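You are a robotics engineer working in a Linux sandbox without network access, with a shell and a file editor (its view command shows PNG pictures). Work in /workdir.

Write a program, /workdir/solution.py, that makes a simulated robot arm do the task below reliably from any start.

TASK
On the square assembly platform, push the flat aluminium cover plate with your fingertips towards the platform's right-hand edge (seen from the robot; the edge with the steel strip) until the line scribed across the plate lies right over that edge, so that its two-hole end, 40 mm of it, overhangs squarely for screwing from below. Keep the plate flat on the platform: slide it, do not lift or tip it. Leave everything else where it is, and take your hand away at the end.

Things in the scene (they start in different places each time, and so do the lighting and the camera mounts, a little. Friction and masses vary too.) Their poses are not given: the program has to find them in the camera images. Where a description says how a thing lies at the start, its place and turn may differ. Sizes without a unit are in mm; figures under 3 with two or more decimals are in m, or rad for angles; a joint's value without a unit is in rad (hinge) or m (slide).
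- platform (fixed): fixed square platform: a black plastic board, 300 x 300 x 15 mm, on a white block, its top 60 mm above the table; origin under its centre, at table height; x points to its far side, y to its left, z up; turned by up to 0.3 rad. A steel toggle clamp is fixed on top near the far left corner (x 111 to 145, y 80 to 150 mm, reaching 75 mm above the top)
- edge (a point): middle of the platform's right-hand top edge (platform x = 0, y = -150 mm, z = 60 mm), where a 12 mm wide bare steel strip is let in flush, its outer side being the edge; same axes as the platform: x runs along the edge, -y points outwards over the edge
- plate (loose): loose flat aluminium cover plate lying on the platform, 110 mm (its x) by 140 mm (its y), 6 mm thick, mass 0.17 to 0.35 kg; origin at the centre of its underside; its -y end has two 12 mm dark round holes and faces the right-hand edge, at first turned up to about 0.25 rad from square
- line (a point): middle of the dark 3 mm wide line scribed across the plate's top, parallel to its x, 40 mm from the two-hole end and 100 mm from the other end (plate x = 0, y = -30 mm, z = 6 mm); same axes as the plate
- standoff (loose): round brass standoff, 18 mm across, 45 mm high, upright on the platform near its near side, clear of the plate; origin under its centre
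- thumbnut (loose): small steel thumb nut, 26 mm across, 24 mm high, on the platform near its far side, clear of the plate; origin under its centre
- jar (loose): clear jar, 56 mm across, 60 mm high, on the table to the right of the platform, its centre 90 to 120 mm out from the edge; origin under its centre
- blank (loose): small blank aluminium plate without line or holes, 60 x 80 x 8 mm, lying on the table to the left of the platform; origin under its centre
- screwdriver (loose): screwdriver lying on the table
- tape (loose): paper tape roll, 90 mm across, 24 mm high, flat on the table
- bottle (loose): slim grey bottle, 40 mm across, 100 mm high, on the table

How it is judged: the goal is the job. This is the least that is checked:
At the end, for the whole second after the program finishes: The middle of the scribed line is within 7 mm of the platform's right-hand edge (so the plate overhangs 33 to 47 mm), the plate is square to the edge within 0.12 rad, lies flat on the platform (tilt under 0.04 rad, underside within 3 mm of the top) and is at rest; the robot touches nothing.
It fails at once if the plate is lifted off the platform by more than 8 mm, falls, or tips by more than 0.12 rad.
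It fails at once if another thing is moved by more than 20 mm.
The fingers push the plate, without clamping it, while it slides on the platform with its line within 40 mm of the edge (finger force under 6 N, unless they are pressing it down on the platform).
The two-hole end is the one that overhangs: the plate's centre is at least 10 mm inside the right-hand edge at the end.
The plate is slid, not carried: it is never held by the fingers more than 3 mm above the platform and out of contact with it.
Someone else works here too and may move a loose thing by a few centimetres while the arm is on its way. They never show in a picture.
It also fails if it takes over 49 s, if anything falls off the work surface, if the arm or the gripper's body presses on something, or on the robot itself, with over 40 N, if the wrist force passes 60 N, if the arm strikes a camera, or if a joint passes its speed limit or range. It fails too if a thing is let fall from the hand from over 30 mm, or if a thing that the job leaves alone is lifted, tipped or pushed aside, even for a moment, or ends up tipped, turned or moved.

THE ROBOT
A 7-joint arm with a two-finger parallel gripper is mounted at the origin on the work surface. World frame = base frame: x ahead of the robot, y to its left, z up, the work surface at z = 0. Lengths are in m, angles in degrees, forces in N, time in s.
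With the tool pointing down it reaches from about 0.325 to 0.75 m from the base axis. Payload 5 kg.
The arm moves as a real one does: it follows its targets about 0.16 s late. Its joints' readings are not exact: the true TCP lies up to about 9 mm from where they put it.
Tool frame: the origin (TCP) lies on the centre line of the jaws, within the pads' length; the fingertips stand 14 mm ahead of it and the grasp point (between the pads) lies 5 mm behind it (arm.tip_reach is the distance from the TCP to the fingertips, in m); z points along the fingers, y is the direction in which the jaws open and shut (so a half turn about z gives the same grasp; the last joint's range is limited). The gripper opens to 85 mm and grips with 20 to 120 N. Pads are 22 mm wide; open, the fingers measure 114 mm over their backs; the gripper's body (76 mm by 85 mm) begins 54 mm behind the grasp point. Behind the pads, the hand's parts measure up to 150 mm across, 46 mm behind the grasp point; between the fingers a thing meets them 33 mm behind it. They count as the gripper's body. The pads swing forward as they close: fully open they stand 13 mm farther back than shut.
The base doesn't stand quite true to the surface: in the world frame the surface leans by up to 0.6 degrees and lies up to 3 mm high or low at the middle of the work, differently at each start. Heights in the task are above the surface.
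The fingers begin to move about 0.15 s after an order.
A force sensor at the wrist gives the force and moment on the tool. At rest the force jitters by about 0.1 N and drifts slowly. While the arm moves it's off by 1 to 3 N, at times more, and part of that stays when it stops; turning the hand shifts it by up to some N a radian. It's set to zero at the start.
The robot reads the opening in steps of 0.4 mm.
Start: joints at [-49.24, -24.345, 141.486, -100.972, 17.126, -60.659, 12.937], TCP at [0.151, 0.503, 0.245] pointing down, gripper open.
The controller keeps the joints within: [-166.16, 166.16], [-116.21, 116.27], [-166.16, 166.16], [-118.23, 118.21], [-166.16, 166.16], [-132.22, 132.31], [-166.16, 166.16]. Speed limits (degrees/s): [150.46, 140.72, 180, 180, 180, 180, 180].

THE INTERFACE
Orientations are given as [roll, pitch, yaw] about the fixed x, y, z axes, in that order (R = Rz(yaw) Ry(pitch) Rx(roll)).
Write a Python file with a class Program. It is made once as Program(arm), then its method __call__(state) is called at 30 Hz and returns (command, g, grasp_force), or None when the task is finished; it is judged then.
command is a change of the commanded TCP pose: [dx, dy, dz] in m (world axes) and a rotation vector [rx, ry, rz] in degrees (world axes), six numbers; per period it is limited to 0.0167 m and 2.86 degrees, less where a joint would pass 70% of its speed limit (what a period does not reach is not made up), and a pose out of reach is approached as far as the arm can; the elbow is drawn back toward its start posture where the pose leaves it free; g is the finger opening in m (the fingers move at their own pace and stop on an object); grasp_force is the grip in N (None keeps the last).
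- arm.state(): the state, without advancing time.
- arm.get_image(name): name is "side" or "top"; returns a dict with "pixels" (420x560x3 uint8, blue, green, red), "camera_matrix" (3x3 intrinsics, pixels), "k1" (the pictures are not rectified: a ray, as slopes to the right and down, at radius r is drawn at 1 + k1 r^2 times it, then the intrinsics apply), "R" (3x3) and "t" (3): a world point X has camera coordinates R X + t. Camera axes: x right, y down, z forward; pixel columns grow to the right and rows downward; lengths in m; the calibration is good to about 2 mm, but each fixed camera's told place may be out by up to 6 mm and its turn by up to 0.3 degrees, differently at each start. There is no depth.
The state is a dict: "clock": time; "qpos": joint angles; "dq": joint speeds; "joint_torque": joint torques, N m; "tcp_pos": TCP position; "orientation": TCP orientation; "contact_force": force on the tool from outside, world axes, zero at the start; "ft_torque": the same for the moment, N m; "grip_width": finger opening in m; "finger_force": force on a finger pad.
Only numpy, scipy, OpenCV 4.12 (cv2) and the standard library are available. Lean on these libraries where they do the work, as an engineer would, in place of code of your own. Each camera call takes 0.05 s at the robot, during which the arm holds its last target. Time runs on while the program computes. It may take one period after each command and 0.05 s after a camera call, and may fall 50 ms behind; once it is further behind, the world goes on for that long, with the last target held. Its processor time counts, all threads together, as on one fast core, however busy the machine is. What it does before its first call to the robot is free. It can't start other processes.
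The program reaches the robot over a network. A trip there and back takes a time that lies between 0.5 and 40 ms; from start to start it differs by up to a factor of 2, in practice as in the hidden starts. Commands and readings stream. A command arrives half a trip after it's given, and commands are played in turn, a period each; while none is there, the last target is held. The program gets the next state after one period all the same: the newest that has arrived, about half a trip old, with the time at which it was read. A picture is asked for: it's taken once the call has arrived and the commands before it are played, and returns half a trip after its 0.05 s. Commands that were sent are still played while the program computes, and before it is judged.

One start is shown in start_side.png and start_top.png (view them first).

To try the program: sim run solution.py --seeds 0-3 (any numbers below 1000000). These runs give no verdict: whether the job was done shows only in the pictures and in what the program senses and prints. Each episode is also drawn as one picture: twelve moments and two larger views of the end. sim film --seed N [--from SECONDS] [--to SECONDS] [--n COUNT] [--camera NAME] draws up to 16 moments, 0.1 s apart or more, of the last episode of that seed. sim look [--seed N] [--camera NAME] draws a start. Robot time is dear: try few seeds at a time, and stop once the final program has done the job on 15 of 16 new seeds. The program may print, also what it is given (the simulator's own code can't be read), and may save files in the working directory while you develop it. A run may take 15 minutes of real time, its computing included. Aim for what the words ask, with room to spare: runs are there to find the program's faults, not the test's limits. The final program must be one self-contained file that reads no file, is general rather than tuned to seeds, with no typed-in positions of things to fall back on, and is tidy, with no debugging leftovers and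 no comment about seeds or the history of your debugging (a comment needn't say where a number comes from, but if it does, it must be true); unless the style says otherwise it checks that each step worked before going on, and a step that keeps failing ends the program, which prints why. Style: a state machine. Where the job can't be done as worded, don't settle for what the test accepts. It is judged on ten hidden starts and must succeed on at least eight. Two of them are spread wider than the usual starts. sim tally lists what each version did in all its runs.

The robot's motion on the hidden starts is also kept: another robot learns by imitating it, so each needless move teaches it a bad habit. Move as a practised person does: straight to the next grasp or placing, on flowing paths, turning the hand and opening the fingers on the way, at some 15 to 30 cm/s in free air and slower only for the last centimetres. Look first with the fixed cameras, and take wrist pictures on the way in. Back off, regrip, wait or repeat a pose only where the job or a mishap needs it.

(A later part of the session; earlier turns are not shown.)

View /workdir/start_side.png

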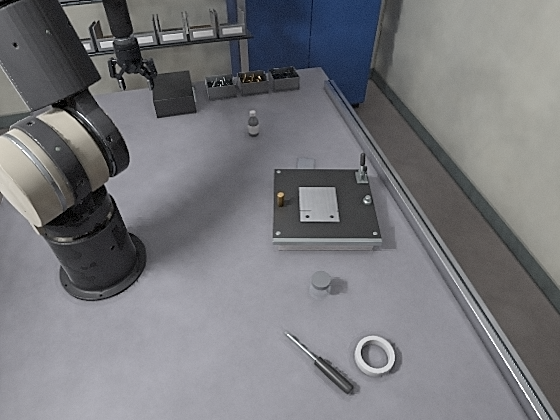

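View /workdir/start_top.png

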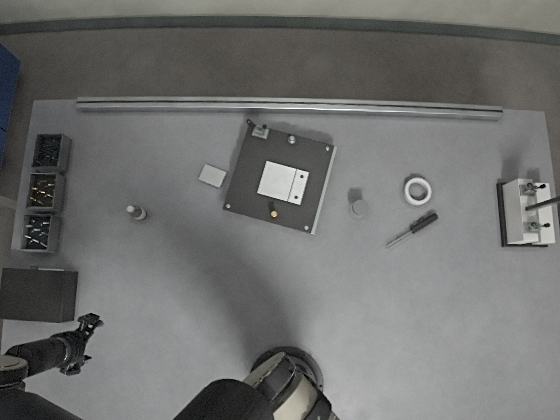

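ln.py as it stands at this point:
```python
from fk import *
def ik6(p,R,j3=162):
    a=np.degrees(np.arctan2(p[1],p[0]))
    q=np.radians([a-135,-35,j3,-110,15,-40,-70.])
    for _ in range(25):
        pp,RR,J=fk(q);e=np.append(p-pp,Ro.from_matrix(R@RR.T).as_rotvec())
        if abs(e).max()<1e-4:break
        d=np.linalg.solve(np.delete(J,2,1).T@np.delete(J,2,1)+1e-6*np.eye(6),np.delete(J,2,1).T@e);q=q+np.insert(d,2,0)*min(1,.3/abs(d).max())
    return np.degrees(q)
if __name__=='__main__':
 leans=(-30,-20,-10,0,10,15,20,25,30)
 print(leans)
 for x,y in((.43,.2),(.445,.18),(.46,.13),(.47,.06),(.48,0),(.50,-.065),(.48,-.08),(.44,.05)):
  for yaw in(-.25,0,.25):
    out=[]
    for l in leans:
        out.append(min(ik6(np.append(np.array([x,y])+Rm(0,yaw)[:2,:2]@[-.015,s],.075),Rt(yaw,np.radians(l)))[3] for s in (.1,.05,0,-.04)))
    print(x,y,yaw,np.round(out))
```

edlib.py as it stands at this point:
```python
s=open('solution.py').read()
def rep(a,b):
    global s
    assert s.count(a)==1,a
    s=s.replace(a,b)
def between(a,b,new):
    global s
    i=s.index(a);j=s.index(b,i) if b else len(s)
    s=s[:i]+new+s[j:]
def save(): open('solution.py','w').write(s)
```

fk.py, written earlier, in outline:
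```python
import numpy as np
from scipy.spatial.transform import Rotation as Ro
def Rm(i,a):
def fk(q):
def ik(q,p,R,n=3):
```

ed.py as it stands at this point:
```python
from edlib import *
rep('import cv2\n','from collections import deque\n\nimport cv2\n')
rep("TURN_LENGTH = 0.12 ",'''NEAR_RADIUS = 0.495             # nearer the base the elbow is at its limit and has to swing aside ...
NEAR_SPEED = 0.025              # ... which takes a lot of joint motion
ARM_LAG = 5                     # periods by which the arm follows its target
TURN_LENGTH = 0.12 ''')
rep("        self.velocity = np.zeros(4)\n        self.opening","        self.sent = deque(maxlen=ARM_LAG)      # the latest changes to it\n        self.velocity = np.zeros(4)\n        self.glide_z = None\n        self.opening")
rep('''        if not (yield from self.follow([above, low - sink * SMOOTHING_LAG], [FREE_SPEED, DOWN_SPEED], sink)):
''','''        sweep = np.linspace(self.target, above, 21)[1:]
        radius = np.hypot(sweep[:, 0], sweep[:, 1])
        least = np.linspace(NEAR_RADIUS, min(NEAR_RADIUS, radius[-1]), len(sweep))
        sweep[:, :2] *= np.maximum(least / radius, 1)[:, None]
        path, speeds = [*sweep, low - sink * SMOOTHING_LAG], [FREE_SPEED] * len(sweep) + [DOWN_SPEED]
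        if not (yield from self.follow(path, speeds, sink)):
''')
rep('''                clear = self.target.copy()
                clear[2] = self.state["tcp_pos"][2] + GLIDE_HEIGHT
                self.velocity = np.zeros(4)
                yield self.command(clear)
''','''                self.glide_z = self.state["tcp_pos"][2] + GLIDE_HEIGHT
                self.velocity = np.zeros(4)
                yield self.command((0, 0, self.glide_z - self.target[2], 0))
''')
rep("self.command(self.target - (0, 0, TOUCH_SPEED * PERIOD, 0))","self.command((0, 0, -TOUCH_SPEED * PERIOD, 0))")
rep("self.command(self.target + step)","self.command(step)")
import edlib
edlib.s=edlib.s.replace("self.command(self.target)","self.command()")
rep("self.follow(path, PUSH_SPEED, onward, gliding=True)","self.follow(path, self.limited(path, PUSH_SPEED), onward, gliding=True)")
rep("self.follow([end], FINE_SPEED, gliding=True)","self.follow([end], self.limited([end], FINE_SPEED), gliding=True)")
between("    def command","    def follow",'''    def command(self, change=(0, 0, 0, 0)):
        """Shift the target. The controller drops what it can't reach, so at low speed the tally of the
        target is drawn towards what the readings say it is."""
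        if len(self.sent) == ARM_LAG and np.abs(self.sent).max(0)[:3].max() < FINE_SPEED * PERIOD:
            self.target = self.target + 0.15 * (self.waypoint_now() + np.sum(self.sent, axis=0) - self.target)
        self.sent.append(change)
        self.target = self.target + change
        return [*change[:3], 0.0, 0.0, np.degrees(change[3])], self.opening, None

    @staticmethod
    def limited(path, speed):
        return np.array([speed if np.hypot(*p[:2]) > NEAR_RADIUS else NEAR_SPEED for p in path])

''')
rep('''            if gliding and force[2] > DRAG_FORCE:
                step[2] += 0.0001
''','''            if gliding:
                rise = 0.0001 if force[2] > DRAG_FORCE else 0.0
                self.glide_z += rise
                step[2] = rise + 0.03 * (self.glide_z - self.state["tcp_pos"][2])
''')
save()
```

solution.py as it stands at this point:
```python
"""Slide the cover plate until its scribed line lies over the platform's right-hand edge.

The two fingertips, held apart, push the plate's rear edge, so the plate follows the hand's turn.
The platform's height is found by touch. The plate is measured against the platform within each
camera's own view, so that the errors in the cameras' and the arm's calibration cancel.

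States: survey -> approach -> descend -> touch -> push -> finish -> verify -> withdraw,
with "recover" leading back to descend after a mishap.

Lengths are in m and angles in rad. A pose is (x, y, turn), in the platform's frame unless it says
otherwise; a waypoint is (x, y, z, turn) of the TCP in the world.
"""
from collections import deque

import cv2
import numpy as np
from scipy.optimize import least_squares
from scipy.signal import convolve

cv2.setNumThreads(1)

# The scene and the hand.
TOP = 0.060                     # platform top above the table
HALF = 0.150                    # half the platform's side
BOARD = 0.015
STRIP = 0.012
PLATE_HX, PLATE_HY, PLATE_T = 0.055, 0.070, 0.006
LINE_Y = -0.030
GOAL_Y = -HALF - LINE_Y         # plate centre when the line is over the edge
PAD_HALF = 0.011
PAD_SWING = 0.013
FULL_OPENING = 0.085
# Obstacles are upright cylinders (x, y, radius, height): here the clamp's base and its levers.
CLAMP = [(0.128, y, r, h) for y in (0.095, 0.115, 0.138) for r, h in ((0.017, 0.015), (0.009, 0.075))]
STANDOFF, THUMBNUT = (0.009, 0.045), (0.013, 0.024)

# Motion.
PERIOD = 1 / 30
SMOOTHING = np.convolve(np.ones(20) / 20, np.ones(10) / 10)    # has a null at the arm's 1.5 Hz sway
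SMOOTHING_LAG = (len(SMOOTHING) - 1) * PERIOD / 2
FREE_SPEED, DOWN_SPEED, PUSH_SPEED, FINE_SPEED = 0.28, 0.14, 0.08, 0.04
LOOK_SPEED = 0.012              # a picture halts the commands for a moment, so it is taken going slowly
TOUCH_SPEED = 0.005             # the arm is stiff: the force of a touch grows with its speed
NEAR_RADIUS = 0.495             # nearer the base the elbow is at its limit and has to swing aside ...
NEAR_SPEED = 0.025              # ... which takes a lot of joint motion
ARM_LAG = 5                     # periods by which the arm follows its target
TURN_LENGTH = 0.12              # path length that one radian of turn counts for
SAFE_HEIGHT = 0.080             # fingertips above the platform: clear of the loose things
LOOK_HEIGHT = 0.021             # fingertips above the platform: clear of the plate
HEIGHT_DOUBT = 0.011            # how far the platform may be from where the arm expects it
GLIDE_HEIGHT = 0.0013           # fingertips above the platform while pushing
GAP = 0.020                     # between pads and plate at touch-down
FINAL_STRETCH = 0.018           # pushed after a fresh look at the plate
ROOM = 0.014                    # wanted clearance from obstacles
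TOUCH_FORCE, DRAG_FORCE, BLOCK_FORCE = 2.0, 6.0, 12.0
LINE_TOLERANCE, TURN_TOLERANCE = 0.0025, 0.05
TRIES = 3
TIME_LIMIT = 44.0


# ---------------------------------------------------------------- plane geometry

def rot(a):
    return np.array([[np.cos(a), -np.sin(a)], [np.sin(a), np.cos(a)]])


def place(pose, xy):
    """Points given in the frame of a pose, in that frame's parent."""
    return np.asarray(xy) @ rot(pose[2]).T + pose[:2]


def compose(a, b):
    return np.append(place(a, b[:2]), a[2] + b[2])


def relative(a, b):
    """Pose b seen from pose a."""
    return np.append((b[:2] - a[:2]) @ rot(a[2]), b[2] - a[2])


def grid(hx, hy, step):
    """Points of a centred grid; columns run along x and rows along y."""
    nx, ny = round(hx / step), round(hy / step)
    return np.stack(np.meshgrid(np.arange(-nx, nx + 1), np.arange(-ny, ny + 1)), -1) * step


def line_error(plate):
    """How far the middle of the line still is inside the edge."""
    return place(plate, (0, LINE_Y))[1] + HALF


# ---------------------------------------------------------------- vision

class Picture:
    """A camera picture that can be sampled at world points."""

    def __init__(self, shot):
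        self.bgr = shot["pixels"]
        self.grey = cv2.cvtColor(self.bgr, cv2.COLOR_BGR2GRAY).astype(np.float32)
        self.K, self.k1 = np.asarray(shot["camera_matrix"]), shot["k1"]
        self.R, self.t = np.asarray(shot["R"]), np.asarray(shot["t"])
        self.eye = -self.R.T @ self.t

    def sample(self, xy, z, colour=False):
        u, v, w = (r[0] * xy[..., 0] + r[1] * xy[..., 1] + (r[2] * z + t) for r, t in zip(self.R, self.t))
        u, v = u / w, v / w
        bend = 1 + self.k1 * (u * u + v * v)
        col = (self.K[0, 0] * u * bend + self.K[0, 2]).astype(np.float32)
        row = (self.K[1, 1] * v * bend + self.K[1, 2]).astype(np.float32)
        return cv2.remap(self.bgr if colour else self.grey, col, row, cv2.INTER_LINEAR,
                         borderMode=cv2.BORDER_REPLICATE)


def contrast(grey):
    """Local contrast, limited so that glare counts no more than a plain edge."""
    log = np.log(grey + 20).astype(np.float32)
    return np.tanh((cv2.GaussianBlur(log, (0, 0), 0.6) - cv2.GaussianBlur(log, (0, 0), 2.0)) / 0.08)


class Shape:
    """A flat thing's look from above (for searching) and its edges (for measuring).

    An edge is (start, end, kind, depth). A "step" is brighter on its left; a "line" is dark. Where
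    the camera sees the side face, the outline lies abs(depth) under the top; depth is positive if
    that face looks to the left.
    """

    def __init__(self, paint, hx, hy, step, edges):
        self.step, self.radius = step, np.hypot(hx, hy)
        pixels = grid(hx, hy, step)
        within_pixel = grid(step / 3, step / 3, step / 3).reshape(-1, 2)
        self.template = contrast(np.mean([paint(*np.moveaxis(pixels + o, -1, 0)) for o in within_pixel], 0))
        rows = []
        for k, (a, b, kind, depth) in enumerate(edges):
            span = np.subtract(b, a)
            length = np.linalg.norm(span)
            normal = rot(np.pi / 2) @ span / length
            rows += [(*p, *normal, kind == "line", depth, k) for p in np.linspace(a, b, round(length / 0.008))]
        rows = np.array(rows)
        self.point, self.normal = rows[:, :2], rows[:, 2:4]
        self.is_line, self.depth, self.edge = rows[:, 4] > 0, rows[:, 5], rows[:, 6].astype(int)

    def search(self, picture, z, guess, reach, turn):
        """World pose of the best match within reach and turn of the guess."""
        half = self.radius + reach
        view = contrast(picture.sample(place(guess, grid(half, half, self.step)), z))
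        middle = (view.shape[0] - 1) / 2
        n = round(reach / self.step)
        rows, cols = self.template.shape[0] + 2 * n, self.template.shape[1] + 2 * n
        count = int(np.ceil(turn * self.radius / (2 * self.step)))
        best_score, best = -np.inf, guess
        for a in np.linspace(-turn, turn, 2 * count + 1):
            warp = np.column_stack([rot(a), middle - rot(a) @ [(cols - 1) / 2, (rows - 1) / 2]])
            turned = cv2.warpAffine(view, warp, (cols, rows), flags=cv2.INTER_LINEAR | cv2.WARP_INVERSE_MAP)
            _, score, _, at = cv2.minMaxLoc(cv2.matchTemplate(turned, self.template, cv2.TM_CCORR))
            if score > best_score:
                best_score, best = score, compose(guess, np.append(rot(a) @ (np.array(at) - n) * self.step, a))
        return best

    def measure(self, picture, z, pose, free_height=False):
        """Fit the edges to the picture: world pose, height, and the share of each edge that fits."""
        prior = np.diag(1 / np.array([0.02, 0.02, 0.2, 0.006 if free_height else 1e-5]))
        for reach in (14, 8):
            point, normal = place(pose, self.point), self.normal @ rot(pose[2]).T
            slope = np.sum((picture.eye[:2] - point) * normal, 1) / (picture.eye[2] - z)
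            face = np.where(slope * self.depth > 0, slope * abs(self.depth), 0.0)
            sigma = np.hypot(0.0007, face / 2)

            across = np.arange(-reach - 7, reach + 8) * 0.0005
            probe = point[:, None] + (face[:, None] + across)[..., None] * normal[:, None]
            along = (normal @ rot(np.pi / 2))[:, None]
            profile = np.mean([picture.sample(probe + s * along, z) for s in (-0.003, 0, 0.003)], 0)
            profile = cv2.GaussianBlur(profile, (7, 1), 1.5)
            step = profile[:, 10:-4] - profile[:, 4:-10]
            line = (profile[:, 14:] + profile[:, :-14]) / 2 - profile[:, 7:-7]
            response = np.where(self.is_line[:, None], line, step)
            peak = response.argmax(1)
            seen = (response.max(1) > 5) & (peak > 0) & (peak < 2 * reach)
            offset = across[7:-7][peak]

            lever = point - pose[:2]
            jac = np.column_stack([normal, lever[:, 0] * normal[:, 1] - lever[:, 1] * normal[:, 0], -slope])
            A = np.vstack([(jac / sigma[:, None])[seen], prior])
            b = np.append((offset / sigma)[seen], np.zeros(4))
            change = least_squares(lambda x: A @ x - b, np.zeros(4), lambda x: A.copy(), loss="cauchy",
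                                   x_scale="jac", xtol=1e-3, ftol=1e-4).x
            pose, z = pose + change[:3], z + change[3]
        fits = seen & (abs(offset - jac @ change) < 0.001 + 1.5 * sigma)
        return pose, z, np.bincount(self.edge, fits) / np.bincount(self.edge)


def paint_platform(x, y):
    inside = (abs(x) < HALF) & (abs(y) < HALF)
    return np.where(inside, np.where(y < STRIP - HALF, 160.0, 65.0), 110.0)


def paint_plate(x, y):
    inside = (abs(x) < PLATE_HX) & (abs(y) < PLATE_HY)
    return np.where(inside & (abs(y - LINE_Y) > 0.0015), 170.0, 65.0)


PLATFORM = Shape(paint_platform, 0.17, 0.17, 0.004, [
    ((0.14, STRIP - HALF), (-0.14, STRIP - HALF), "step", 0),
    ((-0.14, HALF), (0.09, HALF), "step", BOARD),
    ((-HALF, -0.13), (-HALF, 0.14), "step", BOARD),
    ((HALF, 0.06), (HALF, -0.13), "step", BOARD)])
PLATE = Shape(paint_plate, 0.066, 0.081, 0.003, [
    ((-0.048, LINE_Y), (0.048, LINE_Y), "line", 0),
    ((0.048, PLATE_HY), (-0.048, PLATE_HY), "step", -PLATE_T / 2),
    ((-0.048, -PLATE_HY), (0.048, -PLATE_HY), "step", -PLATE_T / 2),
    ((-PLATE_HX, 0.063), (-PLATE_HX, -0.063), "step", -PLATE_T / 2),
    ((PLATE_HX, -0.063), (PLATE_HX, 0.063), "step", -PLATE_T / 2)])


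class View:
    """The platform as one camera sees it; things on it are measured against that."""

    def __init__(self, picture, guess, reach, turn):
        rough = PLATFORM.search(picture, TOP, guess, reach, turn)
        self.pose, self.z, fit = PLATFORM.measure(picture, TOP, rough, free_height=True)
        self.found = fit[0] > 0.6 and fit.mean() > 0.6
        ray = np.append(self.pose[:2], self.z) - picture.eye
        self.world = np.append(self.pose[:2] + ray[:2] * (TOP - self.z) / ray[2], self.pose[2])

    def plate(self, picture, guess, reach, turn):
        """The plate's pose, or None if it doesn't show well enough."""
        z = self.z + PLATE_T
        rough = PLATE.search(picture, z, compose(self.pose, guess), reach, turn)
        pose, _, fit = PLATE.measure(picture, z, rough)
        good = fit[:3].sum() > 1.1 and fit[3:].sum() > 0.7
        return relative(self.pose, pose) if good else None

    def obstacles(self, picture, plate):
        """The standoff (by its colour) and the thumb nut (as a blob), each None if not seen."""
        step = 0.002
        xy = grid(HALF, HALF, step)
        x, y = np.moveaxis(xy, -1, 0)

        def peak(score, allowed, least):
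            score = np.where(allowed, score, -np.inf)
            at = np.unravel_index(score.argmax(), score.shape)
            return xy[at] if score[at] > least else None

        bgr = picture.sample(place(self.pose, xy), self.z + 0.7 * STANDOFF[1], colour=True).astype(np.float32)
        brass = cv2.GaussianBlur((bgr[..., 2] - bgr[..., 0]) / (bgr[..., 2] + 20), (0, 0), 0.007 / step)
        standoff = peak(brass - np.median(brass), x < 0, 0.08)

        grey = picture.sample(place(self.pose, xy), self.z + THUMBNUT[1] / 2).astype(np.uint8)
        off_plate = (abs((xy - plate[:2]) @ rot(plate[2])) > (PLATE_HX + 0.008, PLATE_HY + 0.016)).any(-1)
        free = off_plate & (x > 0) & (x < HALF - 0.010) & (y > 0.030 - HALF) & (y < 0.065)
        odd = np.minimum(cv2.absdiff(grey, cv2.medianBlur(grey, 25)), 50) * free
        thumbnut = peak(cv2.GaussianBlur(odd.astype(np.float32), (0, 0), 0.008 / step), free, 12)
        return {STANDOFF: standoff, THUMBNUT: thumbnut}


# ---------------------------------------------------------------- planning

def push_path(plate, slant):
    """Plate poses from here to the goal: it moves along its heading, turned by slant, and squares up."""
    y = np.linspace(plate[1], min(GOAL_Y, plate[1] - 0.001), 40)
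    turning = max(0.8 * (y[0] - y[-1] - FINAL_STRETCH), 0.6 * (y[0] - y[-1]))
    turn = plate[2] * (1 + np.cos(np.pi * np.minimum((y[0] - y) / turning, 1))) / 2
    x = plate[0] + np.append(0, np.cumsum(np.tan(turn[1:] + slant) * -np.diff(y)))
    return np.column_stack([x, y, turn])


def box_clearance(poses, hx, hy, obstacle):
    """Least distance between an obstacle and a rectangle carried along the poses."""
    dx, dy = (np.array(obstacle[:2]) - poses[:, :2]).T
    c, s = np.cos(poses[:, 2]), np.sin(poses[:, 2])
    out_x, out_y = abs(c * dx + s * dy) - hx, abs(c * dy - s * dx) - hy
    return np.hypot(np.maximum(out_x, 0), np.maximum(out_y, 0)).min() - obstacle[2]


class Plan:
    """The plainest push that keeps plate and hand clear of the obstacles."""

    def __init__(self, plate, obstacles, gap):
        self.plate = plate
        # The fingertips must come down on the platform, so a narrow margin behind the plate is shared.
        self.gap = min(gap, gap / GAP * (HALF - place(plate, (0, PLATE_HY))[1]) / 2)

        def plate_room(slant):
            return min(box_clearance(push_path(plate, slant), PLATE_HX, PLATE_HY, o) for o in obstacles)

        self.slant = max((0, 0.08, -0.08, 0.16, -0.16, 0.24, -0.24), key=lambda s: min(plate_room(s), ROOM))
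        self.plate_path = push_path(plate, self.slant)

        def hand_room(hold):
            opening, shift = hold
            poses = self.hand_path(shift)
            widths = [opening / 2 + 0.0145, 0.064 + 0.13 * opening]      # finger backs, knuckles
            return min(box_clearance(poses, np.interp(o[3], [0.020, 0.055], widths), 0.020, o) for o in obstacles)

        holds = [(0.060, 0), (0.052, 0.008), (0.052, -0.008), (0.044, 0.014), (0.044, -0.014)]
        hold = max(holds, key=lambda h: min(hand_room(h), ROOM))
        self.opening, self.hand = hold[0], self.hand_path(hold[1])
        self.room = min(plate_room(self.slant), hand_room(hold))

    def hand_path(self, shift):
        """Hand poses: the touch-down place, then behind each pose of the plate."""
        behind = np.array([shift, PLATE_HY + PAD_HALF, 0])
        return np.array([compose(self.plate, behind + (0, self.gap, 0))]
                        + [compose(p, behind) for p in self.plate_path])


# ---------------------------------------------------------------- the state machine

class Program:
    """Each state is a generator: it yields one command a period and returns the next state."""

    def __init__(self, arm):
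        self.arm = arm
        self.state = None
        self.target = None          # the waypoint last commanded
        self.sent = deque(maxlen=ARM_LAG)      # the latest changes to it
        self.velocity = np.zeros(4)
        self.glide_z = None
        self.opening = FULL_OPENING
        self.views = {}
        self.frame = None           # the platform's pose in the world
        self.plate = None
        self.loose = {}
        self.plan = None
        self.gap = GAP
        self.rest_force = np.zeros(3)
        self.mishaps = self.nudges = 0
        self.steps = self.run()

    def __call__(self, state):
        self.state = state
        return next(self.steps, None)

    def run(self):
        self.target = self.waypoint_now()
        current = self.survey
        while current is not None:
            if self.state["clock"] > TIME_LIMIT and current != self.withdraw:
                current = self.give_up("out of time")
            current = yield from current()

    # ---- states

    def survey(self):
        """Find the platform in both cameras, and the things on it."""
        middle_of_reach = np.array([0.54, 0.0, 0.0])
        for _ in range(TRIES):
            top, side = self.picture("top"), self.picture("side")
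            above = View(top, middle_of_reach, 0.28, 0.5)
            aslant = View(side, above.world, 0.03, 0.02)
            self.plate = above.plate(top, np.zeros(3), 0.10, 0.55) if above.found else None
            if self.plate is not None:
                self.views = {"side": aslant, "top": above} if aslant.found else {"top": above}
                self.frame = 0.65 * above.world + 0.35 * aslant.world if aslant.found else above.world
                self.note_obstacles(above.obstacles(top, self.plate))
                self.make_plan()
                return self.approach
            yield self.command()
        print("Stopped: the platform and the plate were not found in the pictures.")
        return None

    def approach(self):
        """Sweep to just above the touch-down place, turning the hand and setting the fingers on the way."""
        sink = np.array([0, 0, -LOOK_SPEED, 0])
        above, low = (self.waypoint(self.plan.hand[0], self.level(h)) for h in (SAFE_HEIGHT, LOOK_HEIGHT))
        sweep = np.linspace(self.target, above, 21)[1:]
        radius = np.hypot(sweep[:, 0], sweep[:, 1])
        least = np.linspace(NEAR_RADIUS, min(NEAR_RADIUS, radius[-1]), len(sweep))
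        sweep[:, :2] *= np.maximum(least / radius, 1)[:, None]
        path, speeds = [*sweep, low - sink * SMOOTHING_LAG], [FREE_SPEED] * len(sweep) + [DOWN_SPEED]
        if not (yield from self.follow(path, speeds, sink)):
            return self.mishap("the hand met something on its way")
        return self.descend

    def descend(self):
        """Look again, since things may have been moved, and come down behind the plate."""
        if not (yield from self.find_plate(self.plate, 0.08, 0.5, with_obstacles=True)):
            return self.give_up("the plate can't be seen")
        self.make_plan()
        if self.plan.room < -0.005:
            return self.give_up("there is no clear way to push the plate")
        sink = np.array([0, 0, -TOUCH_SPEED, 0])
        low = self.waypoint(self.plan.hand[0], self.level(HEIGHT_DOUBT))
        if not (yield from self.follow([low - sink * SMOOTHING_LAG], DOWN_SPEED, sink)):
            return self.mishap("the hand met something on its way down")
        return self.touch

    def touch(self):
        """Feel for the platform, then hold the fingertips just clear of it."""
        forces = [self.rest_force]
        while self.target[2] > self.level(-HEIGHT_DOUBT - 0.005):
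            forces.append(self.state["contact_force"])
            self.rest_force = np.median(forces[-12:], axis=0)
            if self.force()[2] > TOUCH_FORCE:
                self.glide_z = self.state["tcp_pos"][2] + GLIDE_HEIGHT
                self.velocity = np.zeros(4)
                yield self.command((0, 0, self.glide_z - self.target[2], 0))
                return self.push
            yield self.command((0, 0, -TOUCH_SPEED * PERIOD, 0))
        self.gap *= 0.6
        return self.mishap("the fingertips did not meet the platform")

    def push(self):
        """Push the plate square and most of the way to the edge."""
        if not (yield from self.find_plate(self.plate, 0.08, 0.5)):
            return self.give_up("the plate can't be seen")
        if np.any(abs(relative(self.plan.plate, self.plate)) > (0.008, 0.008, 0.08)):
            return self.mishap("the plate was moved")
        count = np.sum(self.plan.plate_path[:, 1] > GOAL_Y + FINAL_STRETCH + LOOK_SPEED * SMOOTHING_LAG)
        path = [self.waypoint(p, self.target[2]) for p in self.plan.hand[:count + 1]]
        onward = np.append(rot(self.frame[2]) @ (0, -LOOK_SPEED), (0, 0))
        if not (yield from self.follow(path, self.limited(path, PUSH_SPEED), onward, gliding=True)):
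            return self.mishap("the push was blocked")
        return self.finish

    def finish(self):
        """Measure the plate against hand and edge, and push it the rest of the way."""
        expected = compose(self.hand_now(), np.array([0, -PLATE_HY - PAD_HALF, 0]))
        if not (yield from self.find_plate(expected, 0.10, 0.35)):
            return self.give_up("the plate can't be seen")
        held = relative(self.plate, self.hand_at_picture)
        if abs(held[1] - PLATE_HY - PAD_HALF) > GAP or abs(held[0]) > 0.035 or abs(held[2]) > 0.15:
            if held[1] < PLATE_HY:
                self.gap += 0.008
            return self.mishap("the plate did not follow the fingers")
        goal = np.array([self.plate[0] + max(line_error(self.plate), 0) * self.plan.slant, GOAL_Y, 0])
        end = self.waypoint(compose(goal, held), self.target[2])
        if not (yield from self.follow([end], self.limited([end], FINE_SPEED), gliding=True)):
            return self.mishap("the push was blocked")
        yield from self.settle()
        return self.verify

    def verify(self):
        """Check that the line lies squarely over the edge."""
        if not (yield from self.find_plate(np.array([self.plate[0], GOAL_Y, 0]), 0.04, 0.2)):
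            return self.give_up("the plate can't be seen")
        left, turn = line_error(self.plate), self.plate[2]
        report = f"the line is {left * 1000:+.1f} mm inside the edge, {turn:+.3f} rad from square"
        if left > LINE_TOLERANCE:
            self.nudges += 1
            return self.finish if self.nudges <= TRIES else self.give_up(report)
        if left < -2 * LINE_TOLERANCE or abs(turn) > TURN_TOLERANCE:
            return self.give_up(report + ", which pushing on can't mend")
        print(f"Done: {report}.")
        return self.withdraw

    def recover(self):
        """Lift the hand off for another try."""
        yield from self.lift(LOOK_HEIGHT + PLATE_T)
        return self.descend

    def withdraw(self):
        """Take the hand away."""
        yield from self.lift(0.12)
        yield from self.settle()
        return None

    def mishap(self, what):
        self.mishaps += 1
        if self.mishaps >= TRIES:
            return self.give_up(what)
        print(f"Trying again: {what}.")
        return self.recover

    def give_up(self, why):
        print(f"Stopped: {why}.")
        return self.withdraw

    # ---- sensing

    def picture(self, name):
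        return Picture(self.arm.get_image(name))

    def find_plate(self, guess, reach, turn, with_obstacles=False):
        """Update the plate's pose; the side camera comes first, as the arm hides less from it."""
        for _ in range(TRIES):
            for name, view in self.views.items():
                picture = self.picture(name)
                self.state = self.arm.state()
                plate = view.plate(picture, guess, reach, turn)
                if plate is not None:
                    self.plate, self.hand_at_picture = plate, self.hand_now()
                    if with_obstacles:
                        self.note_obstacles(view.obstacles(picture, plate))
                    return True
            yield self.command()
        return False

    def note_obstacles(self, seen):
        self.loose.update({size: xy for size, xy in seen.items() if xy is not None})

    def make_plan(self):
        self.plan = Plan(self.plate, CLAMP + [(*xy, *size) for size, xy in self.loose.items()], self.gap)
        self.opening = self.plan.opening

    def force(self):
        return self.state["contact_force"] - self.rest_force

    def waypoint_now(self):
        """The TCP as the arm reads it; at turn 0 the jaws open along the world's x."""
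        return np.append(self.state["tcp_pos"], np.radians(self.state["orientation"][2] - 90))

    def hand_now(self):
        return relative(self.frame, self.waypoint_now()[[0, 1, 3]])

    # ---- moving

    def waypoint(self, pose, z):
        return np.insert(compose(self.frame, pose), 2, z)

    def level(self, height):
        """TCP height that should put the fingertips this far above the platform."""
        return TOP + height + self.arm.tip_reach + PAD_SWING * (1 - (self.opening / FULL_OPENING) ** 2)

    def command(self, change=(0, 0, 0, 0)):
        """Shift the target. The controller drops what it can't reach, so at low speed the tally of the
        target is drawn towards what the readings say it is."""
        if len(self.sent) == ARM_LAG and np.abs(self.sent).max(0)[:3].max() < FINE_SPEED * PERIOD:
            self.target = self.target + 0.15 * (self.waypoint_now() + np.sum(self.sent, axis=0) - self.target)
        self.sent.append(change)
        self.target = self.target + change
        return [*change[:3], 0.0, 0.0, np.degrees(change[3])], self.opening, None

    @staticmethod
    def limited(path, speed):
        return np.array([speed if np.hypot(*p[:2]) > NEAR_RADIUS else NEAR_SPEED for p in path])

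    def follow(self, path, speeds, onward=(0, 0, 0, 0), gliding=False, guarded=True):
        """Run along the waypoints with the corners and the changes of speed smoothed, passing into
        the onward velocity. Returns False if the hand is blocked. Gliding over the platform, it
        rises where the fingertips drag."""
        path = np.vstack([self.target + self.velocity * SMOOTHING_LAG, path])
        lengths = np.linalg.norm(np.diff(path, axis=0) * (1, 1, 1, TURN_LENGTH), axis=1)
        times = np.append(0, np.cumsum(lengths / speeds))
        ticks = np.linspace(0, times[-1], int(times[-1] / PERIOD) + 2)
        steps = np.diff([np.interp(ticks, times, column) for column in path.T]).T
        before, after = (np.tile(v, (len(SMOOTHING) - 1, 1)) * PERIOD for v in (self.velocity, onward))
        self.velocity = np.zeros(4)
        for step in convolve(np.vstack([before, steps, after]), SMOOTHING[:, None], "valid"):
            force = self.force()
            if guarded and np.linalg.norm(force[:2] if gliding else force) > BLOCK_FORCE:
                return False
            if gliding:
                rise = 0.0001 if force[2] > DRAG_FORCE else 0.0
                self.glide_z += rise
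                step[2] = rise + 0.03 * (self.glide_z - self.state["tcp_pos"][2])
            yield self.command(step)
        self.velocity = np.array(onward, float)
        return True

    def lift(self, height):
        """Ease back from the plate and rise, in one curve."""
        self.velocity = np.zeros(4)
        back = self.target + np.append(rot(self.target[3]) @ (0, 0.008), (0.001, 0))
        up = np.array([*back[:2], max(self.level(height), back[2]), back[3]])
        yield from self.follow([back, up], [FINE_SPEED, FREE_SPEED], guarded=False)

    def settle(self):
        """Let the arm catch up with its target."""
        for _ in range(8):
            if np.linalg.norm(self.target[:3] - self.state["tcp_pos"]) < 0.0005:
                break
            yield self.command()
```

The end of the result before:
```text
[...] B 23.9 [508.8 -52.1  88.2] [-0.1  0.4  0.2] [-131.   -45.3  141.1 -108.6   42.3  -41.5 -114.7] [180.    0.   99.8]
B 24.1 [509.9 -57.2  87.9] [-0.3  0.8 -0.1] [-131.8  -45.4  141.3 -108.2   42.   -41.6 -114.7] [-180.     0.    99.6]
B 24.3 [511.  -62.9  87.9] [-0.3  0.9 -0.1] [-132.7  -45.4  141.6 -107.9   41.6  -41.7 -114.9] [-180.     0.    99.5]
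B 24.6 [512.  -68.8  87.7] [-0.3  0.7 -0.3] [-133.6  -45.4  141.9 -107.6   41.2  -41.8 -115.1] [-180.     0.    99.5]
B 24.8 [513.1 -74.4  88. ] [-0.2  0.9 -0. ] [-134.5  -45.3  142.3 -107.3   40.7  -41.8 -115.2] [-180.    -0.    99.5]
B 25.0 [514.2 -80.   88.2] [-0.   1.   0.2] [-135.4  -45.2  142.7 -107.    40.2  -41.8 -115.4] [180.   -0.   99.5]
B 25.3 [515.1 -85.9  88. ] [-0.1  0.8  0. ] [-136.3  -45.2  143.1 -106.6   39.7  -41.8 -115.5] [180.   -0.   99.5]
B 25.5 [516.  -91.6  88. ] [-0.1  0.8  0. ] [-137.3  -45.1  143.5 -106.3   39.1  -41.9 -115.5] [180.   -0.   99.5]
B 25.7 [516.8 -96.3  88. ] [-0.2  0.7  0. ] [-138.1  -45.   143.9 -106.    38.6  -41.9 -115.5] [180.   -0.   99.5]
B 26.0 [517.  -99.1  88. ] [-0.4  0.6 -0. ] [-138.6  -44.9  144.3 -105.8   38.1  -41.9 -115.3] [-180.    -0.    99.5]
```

```bash
cd /workdir; cat > sur.py <<'E'
from ln import *
rng=np.random.default_rng(0);X=[];Y=[]
while len(Y)<1200:
    a=rng.uniform(-.35,.7);r=rng.uniform(.42,.56);z=rng.choice([.075,.075,rng.uniform(.075,.2)]);l=rng.uniform(0,.53);t=rng.uniform(-.55,.55)
    p=np.array([r*np.cos(a),r*np.sin(a),z]);R=Rt(t,l);j=ik6(p,R,160)[3]
    if not -124<j<-108: continue
    w=p-.359*R[:,2];rw=np.hypot(*w[:2]);tan=np.array([-w[1],w[0]])/rw
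    X.append([np.hypot(rw,w[2]-.363),R[:2,2]@tan,1]);Y.append(j)
X=np.array(X);Y=np.array(Y);c=np.linalg.lstsq(X,Y,rcond=None)[0];print(c,np.std(X@c-Y),abs(X@c-Y).max(),c[1]/c[0],(-116-c[2])/c[0])
E
python3 sur.py
```

```text
[ 166.99842907   20.14431703 -198.70942834] 1.605783504498284 6.72215018375249 0.1206257875794857 0.495270696856145
```

```bash
cd /workdir; cat > sur.py <<'E'
from ln import *
rng=np.random.default_rng(0);X=[];Y=[]
while len(Y)<1200:
    a=rng.uniform(-.35,.7);r=rng.uniform(.42,.56);z=rng.choice([.075,.075,rng.uniform(.075,.2)]);l=rng.uniform(0,.53);t=rng.uniform(-.55,.55)
    p=np.array([r*np.cos(a),r*np.sin(a),z]);R=Rt(t,l);q=ik6(p,R,160);j=q[3]
    if not -122<j<-110: continue
    w=p-.359*R[:,2];rw=np.hypot(*w[:2]);tan=np.array([-w[1],w[0]])/rw
    X.append([np.hypot(rw,w[2]-.363),R[:2,2]@tan,R[:2,2]@w[:2]/rw,w[2],z,l]);Y.append(j)
X=np.array(X);Y=np.array(Y);d,t,r,wz,z,l=X.T;o=np.ones_like(d)
for m,nm in((z<.3,'all'),(z==.075,'low')):
 for F in([d,t,o],[d,t,t*t,o],[d,t,r,o],[d,t,t*t,r,o],[d,t,t*t,wz,o],[d,t,t*r,t*t,o],[d,t,t*wz,wz,o]):
  A=np.array(F).T[m];c=np.linalg.lstsq(A,Y[m],rcond=None)[0];print(nm,(c/c[0]).round(4),c[0].round(),np.std(A@c-Y[m]).round(2),abs(A@c-Y[m]).max().round(2))
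E
python3 sur.py
```

```text
all [ 1.      0.1216 -1.2527] 153.0 1.47 5.94
all [ 1.      0.1156  0.0126 -1.2522] 153.0 1.47 5.91
all [ 1.      0.1212  0.017  -1.2354] 157.0 1.45 6.6
all [ 1.      0.1111  0.0213  0.0175 -1.2341] 157.0 1.45 6.56
all [ 1.      0.121  -0.0448 -0.2244 -1.0348] 181.0 0.75 4.95
all [ 1.      0.1098  0.0737  0.0226 -1.2263] 159.0 1.44 6.4
all [ 1.      0.1509 -0.118  -0.1938 -1.047 ] 181.0 0.75 5.09
low [ 1.      0.1247 -1.1648] 172.0 0.79 5.36
low [ 1.      0.1389 -0.0297 -1.1652] 173.0 0.78 5.29
low [ 1.      0.1239  0.0379 -1.1161] 186.0 0.52 3.71
low [ 1.      0.1317 -0.0162  0.0377 -1.1166] 186.0 0.51 3.68
low [ 1.      0.1241 -0.2326 -1.1483 -0.6383] 180.0 0.52 2.56
low [ 1.      0.1314  0.1284 -0.0174 -1.1106] 188.0 0.44 3.77
low [ 1.     -0.9687  2.3523 -1.77   -0.365 ] 180.0 0.53 1.95
```

```bash
cd /workdir; cat > ed.py <<'E'
from edlib import *
import edlib
rep("from scipy.signal import convolve\n","from scipy.signal import convolve\nfrom scipy.spatial.transform import Rotation\n")
rep("otherwise; a waypoint is (x, y, z, turn) of the TCP in the world.","otherwise. A waypoint is (x, y, z, turn, lean) of the TCP in the world: at turn 0 the jaws open along\nx, and lean tilts the hand about that direction, wrist first, which keeps both fingertips level.")
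between("# Motion.","PERIOD =",'''# The arm, as fitted to its joint and TCP readings: each joint's axis and the link that follows it.
SHOULDER = (0, 0, 0.3626)
AXES = np.array([(0, 0, 1), (0, 1, 0), (0, 0, 1), (0, -1, 0), (0, 0, 1), (0, -1, 0), (0, 0, 1)])
LINKS = np.array([(0, 0.1105, 0), (0, 0, 0.4212), (0, -0.0957, 0), (0, 0, 0.3402), (0, -0.0692, 0),
                  (0, 0, 0.3589), (0, 0, 0)])
POSTURE = np.radians([-135, -35, 160, -110, 15, -40, -70])     # roughly, when working straight ahead
ELBOW_BEND = np.radians(116)    # the most that stays off the elbow's limit
NEAR_RADIUS = 0.500             # with the wrist nearer the base than this, that limit can matter

# Motion.
''')
between("NEAR_RADIUS = 0.495","ARM_LAG =","NEAR_SPEED = 0.025              # at its limit the elbow swings aside, which takes much joint motion\n")
rep("GLIDE_HEIGHT = 0.0013","GLIDE_HEIGHT = 0.0015")
rep("TOUCH_FORCE, DRAG_FORCE, BLOCK_FORCE = 2.0, 6.0, 12.0","TOUCH_FORCE, DRAG_FORCE, BUMP_FORCE, BLOCK_FORCE = 2.0, 5.0, 10.0, 22.0")
rep("# ---------------------------------------------------------------- planning\n",'''# ---------------------------------------------------------------- planning

def attitude(waypoints):
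    """The tool's orientation at one or several waypoints."""
    down = Rotation.from_euler("xyz", [np.pi, 0, np.pi / 2])
    return Rotation.from_euler("ZX", np.asarray(waypoints)[..., 3:]) * down


def elbow_bends(waypoints):
    """How far the elbow has to bend at each waypoint, if the upper arm keeps its usual roll."""
    wanted = attitude(waypoints) * Rotation.from_euler("z", np.pi)
    q = np.tile(POSTURE, (len(waypoints), 1))
    q[:, 0] += np.arctan2(waypoints[:, 1], waypoints[:, 0])
    free = [0, 1, 3, 4, 5, 6]
    for _ in range(10):
        turned, at, axes, origins = Rotation.identity(len(q)), np.tile(SHOULDER, (len(q), 1)), [], []
        for axis, link, angle in zip(AXES, LINKS, q.T):
            axes.append(turned.apply(axis))
            origins.append(at)
            turned = turned * Rotation.from_rotvec(np.outer(angle, axis))
            at = at + turned.apply(link)
        jac = np.concatenate([np.cross(axes, at - np.array(origins)), axes], -1)[free].transpose(1, 2, 0)
        error = np.hstack([waypoints[:, :3] - at, (wanted * turned.inv()).as_rotvec()])
        step = (np.linalg.pinv(jac, 1e-3) @ error[..., None])[..., 0]
        q[:, free] += step / np.maximum(1, abs(step).max(1, keepdims=True) / 0.5)
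    return -q[:, 3]

''')
rep('''        self.room = min(plate_room(self.slant), hand_room(hold))
''','''        self.room = min(plate_room(self.slant), hand_room(hold))
        self.lean, self.cramped = 0.0, np.zeros(len(self.hand), bool)
''')
rep("        self.velocity = np.zeros(4)\n        self.glide_z","        self.velocity = STILL\n        self.glide_z")
rep("PERIOD = 1 / 30\n","PERIOD = 1 / 30\nSTILL, UP = np.zeros(5), np.array([0, 0, 1.0, 0, 0])\n")
between("    def approach","    def verify",'''    def approach(self):
        """Sweep to just above the touch-down place, turning the hand and setting the fingers on the way."""
        above, low = (self.waypoint(self.plan.hand[0], self.level(h)) for h in (SAFE_HEIGHT, LOOK_HEIGHT))
        sweep = np.linspace(self.target, above, 21)[1:]
        share = np.linspace(0, 1, 21)[1:]
        sweep[:, 4] *= share
        # Bend the path outwards where the wrist would pass too near the base.
        wrist = (sweep[:, :3] - attitude(sweep).apply(LINKS[5]))[:, :2]
        radius = np.linalg.norm(wrist, axis=1)
        least = NEAR_RADIUS - max(NEAR_RADIUS - radius[-1], 0) * share ** 2
        sweep[:, :2] += wrist * np.maximum(least / radius - 1, 0)[:, None]
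        sink = -LOOK_SPEED * UP
        path, speeds = [*sweep, low - sink * SMOOTHING_LAG], [FREE_SPEED] * len(sweep) + [DOWN_SPEED]
        if not (yield from self.follow(path, speeds, sink)):
            return self.mishap("the hand met something on its way")
        return self.descend

    def descend(self):
        """Look again, since things may have been moved, and come down behind the plate."""
        if not (yield from self.find_plate(self.plate, 0.08, 0.5, with_obstacles=True)):
            return self.give_up("the plate can't be seen")
        self.make_plan()
        if self.plan.room < -0.005:
            return self.give_up("there is no clear way to push the plate")
        sink = -TOUCH_SPEED * UP
        low = self.waypoint(self.plan.hand[0], self.level(HEIGHT_DOUBT))
        if not (yield from self.follow([low - sink * SMOOTHING_LAG], DOWN_SPEED, sink)):
            return self.mishap("the hand met something on its way down")
        return self.touch

    def touch(self):
        """Feel for the platform, then hold the fingertips just clear of it."""
        forces = [self.rest_force]
        while self.target[2] > self.level(-HEIGHT_DOUBT - 0.007):
            forces.append(self.state["contact_force"])
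            self.rest_force = np.median(forces[-12:], axis=0)
            if self.force()[2] > TOUCH_FORCE:
                self.glide_z = self.state["tcp_pos"][2] + GLIDE_HEIGHT
                self.velocity = STILL
                yield self.command((self.glide_z - self.target[2]) * UP)
                return self.push
            yield self.command(-TOUCH_SPEED * PERIOD * UP)
        self.gap *= 0.6
        return self.mishap("the fingertips did not meet the platform")

    def push(self):
        """Push the plate square and most of the way to the edge."""
        if not (yield from self.find_plate(self.plate, 0.08, 0.5)):
            return self.give_up("the plate can't be seen")
        if np.any(abs(relative(self.plan.plate, self.plate)) > (0.008, 0.008, 0.08)):
            return self.mishap("the plate was moved")
        count = 1 + np.sum(self.plan.plate_path[:, 1] > GOAL_Y + FINAL_STRETCH + LOOK_SPEED * SMOOTHING_LAG)
        path = [self.waypoint(p, self.glide_z) for p in self.plan.hand[:count]]
        speeds = np.where(self.plan.cramped[:count], NEAR_SPEED, PUSH_SPEED)
        if not (yield from self.follow(path, speeds, LOOK_SPEED * forward(self.frame[2]), gliding=True)):
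            return self.mishap("the push was blocked")
        return self.finish

    def finish(self):
        """Measure the plate against hand and edge, and push it the rest of the way."""
        expected = compose(self.hand_now(), np.array([0, -PLATE_HY, 0]))
        if not (yield from self.find_plate(expected, 0.10, 0.35)):
            return self.give_up("the plate can't be seen")
        held = relative(self.plate, self.hand_at_picture)
        if abs(held[1] - PLATE_HY) > GAP or abs(held[0]) > 0.035 or abs(held[2]) > 0.15:
            if held[1] < PLATE_HY:
                self.gap += 0.008
            return self.mishap("the plate did not follow the fingers")
        goal = np.array([self.plate[0] + max(line_error(self.plate), 0) * self.plan.slant, GOAL_Y, 0])
        end = self.waypoint(compose(goal, held), self.glide_z)
        speed = NEAR_SPEED / 2 if self.plan.cramped[-1] else FINE_SPEED
        if not (yield from self.follow([end], speed, gliding=True)):
            return self.mishap("the push was blocked")
        yield from self.settle()
        return self.verify

''')
rep("def line_error",'''def forward(turn):
    """The direction of pushing, as a change of waypoint."""
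    return np.array([np.sin(turn), -np.cos(turn), 0, 0, 0])


def line_error''')
rep("behind = np.array([shift, PLATE_HY + PAD_HALF, 0])","behind = np.array([shift, PLATE_HY, 0])")
rep('"""Hand poses: the touch-down place, then behind each pose of the plate."""','"""Poses of the pads\' pushing edge: at touch-down, then behind each pose of the plate."""')
rep("            poses = self.hand_path(shift)\n","            poses = np.array([compose(p, np.array([0, PAD_HALF, 0])) for p in self.hand_path(shift)])\n")
rep('''        self.opening = self.plan.opening
''','''        self.opening = self.plan.opening
        self.choose_lean()

    def choose_lean(self):
        """Near the base, lean the hand as far as it takes to keep the elbow off its limit.

        Where no lean will do, the elbow may run into the limit, but it shouldn't have to leave it
        again during the push: it lags then, and the fingertips dip."""
        plan, leans = self.plan, np.radians(np.arange(0, 31, 3))
        picks = np.linspace(0, len(plan.hand) - 1, 6).astype(int)
        if min(np.hypot(*compose(self.frame, p)[:2]) for p in plan.hand[picks]) > NEAR_RADIUS:
            return
        waypoints = []
        for plan.lean in leans:
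            waypoints += [self.waypoint(p, self.level(0)) for p in plan.hand[picks]]
        excess = np.maximum(elbow_bends(np.array(waypoints)) - ELBOW_BEND, 0).reshape(len(leans), -1)
        leaving = (np.maximum.accumulate(excess, 1) - excess).max(1)
        best = np.argmin(excess.max(1) + 4 * leaving + 0.12 * leans)
        plan.lean = leans[best]
        plan.cramped = np.interp(np.arange(len(plan.hand)), picks, excess[best]) > 0.005
''')
between("    def waypoint_now",None,'''    def waypoint_now(self):
        tool = Rotation.from_euler("xyz", self.state["orientation"], degrees=True)
        turn, _, lean = (tool * attitude(STILL).inv()).as_euler("ZYX")
        return np.append(self.state["tcp_pos"], (turn, lean))

    def hand_now(self):
        """The pose of the pads' pushing edge, as the arm reads it."""
        tcp = relative(self.frame, self.waypoint_now()[[0, 1, 3]])
        return compose(tcp, np.array([0, -self.tip_offset()[0], 0]))

    # ---- moving

    def tip_offset(self):
        """How far the pads' pushing edge is ahead of the TCP, and how far below it."""
        reach = self.arm.tip_reach + PAD_SWING * (0.65 - (self.opening / FULL_OPENING) ** 2)
        return rot(self.plan.lean) @ (PAD_HALF, reach)

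    def level(self, height):
        """TCP height that should put the fingertips this far above the platform."""
        return TOP + height + self.tip_offset()[1]

    def waypoint(self, hand, z):
        x, y, turn = compose(self.frame, compose(hand, np.array([0, self.tip_offset()[0], 0])))
        return np.array([x, y, z, turn, self.plan.lean])

    def command(self, change=STILL):
        """Shift the target. The controller drops what it can't reach, so at low speed the tally of the
        target is drawn towards what the readings say it is."""
        if len(self.sent) == ARM_LAG and np.abs(self.sent)[:, :3].max() < FINE_SPEED * PERIOD:
            self.target = self.target + 0.15 * (self.waypoint_now() + np.sum(self.sent, axis=0) - self.target)
        self.sent.append(change)
        spin = attitude(self.target + change) * attitude(self.target).inv()
        self.target = self.target + change
        return [*change[:3], *spin.as_rotvec(degrees=True)], self.opening, None

    def follow(self, path, speeds, onward=STILL, gliding=False, guarded=True):
        """Run along the waypoints with the corners and the changes of speed smoothed, passing into
        the onward velocity. If the hand is blocked, it gives way and False is returned. Gliding over
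        the platform, it holds its height and rises where the fingertips drag."""
        path = np.vstack([self.target + self.velocity * SMOOTHING_LAG, path])
        lengths = np.linalg.norm(np.diff(path, axis=0) * (1, 1, 1, TURN_LENGTH, TURN_LENGTH), axis=1)
        times = np.append(0, np.cumsum(lengths / speeds))
        ticks = np.linspace(0, times[-1], int(times[-1] / PERIOD) + 2)
        steps = np.diff([np.interp(ticks, times, column) for column in path.T]).T
        before, after = (np.tile(v, (len(SMOOTHING) - 1, 1)) * PERIOD for v in (self.velocity, onward))
        self.velocity = STILL
        for step in convolve(np.vstack([before, steps, after]), SMOOTHING[:, None], "valid"):
            force = self.force()
            if guarded and np.linalg.norm(force) > (BLOCK_FORCE if gliding else BUMP_FORCE):
                yield self.command(np.clip(0.003 * UP - np.sum(self.sent, axis=0), -0.008, 0.008))
                return False
            if gliding:
                rise = 0.00002 * force[2] if force[2] > DRAG_FORCE else 0.0
                self.glide_z += rise
                step[2] = rise + 0.03 * (self.glide_z - self.state["tcp_pos"][2])
            yield self.command(step)
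        self.velocity = onward
        return True

    def lift(self, height):
        """Ease back from the plate and rise, in one curve."""
        self.velocity = STILL
        back = self.target - 0.008 * forward(self.target[3]) + 0.001 * UP
        up = back + max(self.level(height) - back[2], 0) * UP
        yield from self.follow([back, up], [FINE_SPEED, FREE_SPEED], guarded=False)

    def settle(self):
        """Let the arm catch up with its target."""
        for _ in range(8):
            if np.linalg.norm(self.target[:3] - self.state["tcp_pos"]) < 0.0005:
                break
            yield self.command()
''')
save()
s=open('hook.txt').read()
s=s.replace("'open',p.opening,","'open',p.opening,'lean',round(np.degrees(p.lean)),'cramped',p.cramped.sum(),")
open('hook.txt','w').write(s)
E
python3 ed.py; cat > t3.py <<'E'
from solution import *
import time,ln
from fk import Rt
class A: tip_reach=.014
for fr in[(.498,-.064,.166),(.445,.182,-.16),(.462,.131,-.28),(.46,.13,0),(.46,.13,.25),(.47,.06,-.25),(.48,0,0),(.48,0,-.25),(.48,-.08,.25),(.44,.05,0),(.44,-.05,0),(.42,.1,0),(.54,0,0)]:
    p=Program(A());p.frame=np.array(fr);p.plate=np.array([.005,.01,.2]);t=time.process_time();p.make_plan();t=time.process_time()-t
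    W=np.array([p.waypoint(h,p.level(0)) for h in p.plan.hand[::8]])
    print(fr,round(np.degrees(p.plan.lean)),p.plan.cramped.sum(),np.degrees(elbow_bends(W)).round(1),np.round([ln.ik6(w[:3],Rt(w[3],w[4]),160)[3] for w in W[[0,-1]]],1),round(t,3))
E
OMP_NUM_THREADS=1 python3 t3.py
```

```text
(0.498, -0.064, 0.166) 6 0 [115.3 111.7 108.9 106.4 104.4 102.2] [-115.3 -102.2] 0.02
(0.445, 0.182, -0.16) 0 8 [105.8 109.9 111.4 113.3 116.  118.5] [-105.8 -118.5] 0.019
(0.462, 0.131, -0.28) 0 8 [105.8 109.9 111.5 113.4 116.1 118.7] [-105.8 -118.7] 0.019
(0.46, 0.13, 0) 6 0 [112.  113.3 113.6 114.1 115.  115.7] [-112.  -115.7] 0.019
(0.46, 0.13, 0.25) 6 0 [115.5 114.6 113.5 112.7 112.4 111.8] [-115.5 -111.8] 0.019
(0.47, 0.06, -0.25) 15 2 [111.2 112.7 113.7 114.9 115.8 116.3] [-111.2 -116.3] 0.019
(0.48, 0, 0) 6 0 [115.4 114.4 113.1 112.2 111.7 111. ] [-115.4 -111. ] 0.019
(0.48, 0, -0.25) 0 0 [112.2 113.8 113.7 113.9 115.1 116.2] [-112.2 -116.2] 0.018
(0.48, -0.08, 0.25) 12 0 [114.5 109.8 106.8 103.9 101.1  98.1] [-114.5  -98.1] 0.019
(0.44, 0.05, 0) 21 0 [115.3 114.3 114.2 114.1 113.4 112.3] [-115.3 -112.3] 0.019
(0.44, -0.05, 0) 21 0 [115.  112.3 111.  109.8 108.1 106. ] [-115. -106.] 0.019
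(0.42, 0.1, 0) 30 0 [114.8 114.2 114.8 115.3 114.7 113.7] [-114.8 -113.7] 0.019
(0.54, 0, 0) 0 0 [105.4 104.6 102.9 101.7 101.5 101.3] [-105.4 -101.3] 0.006
```

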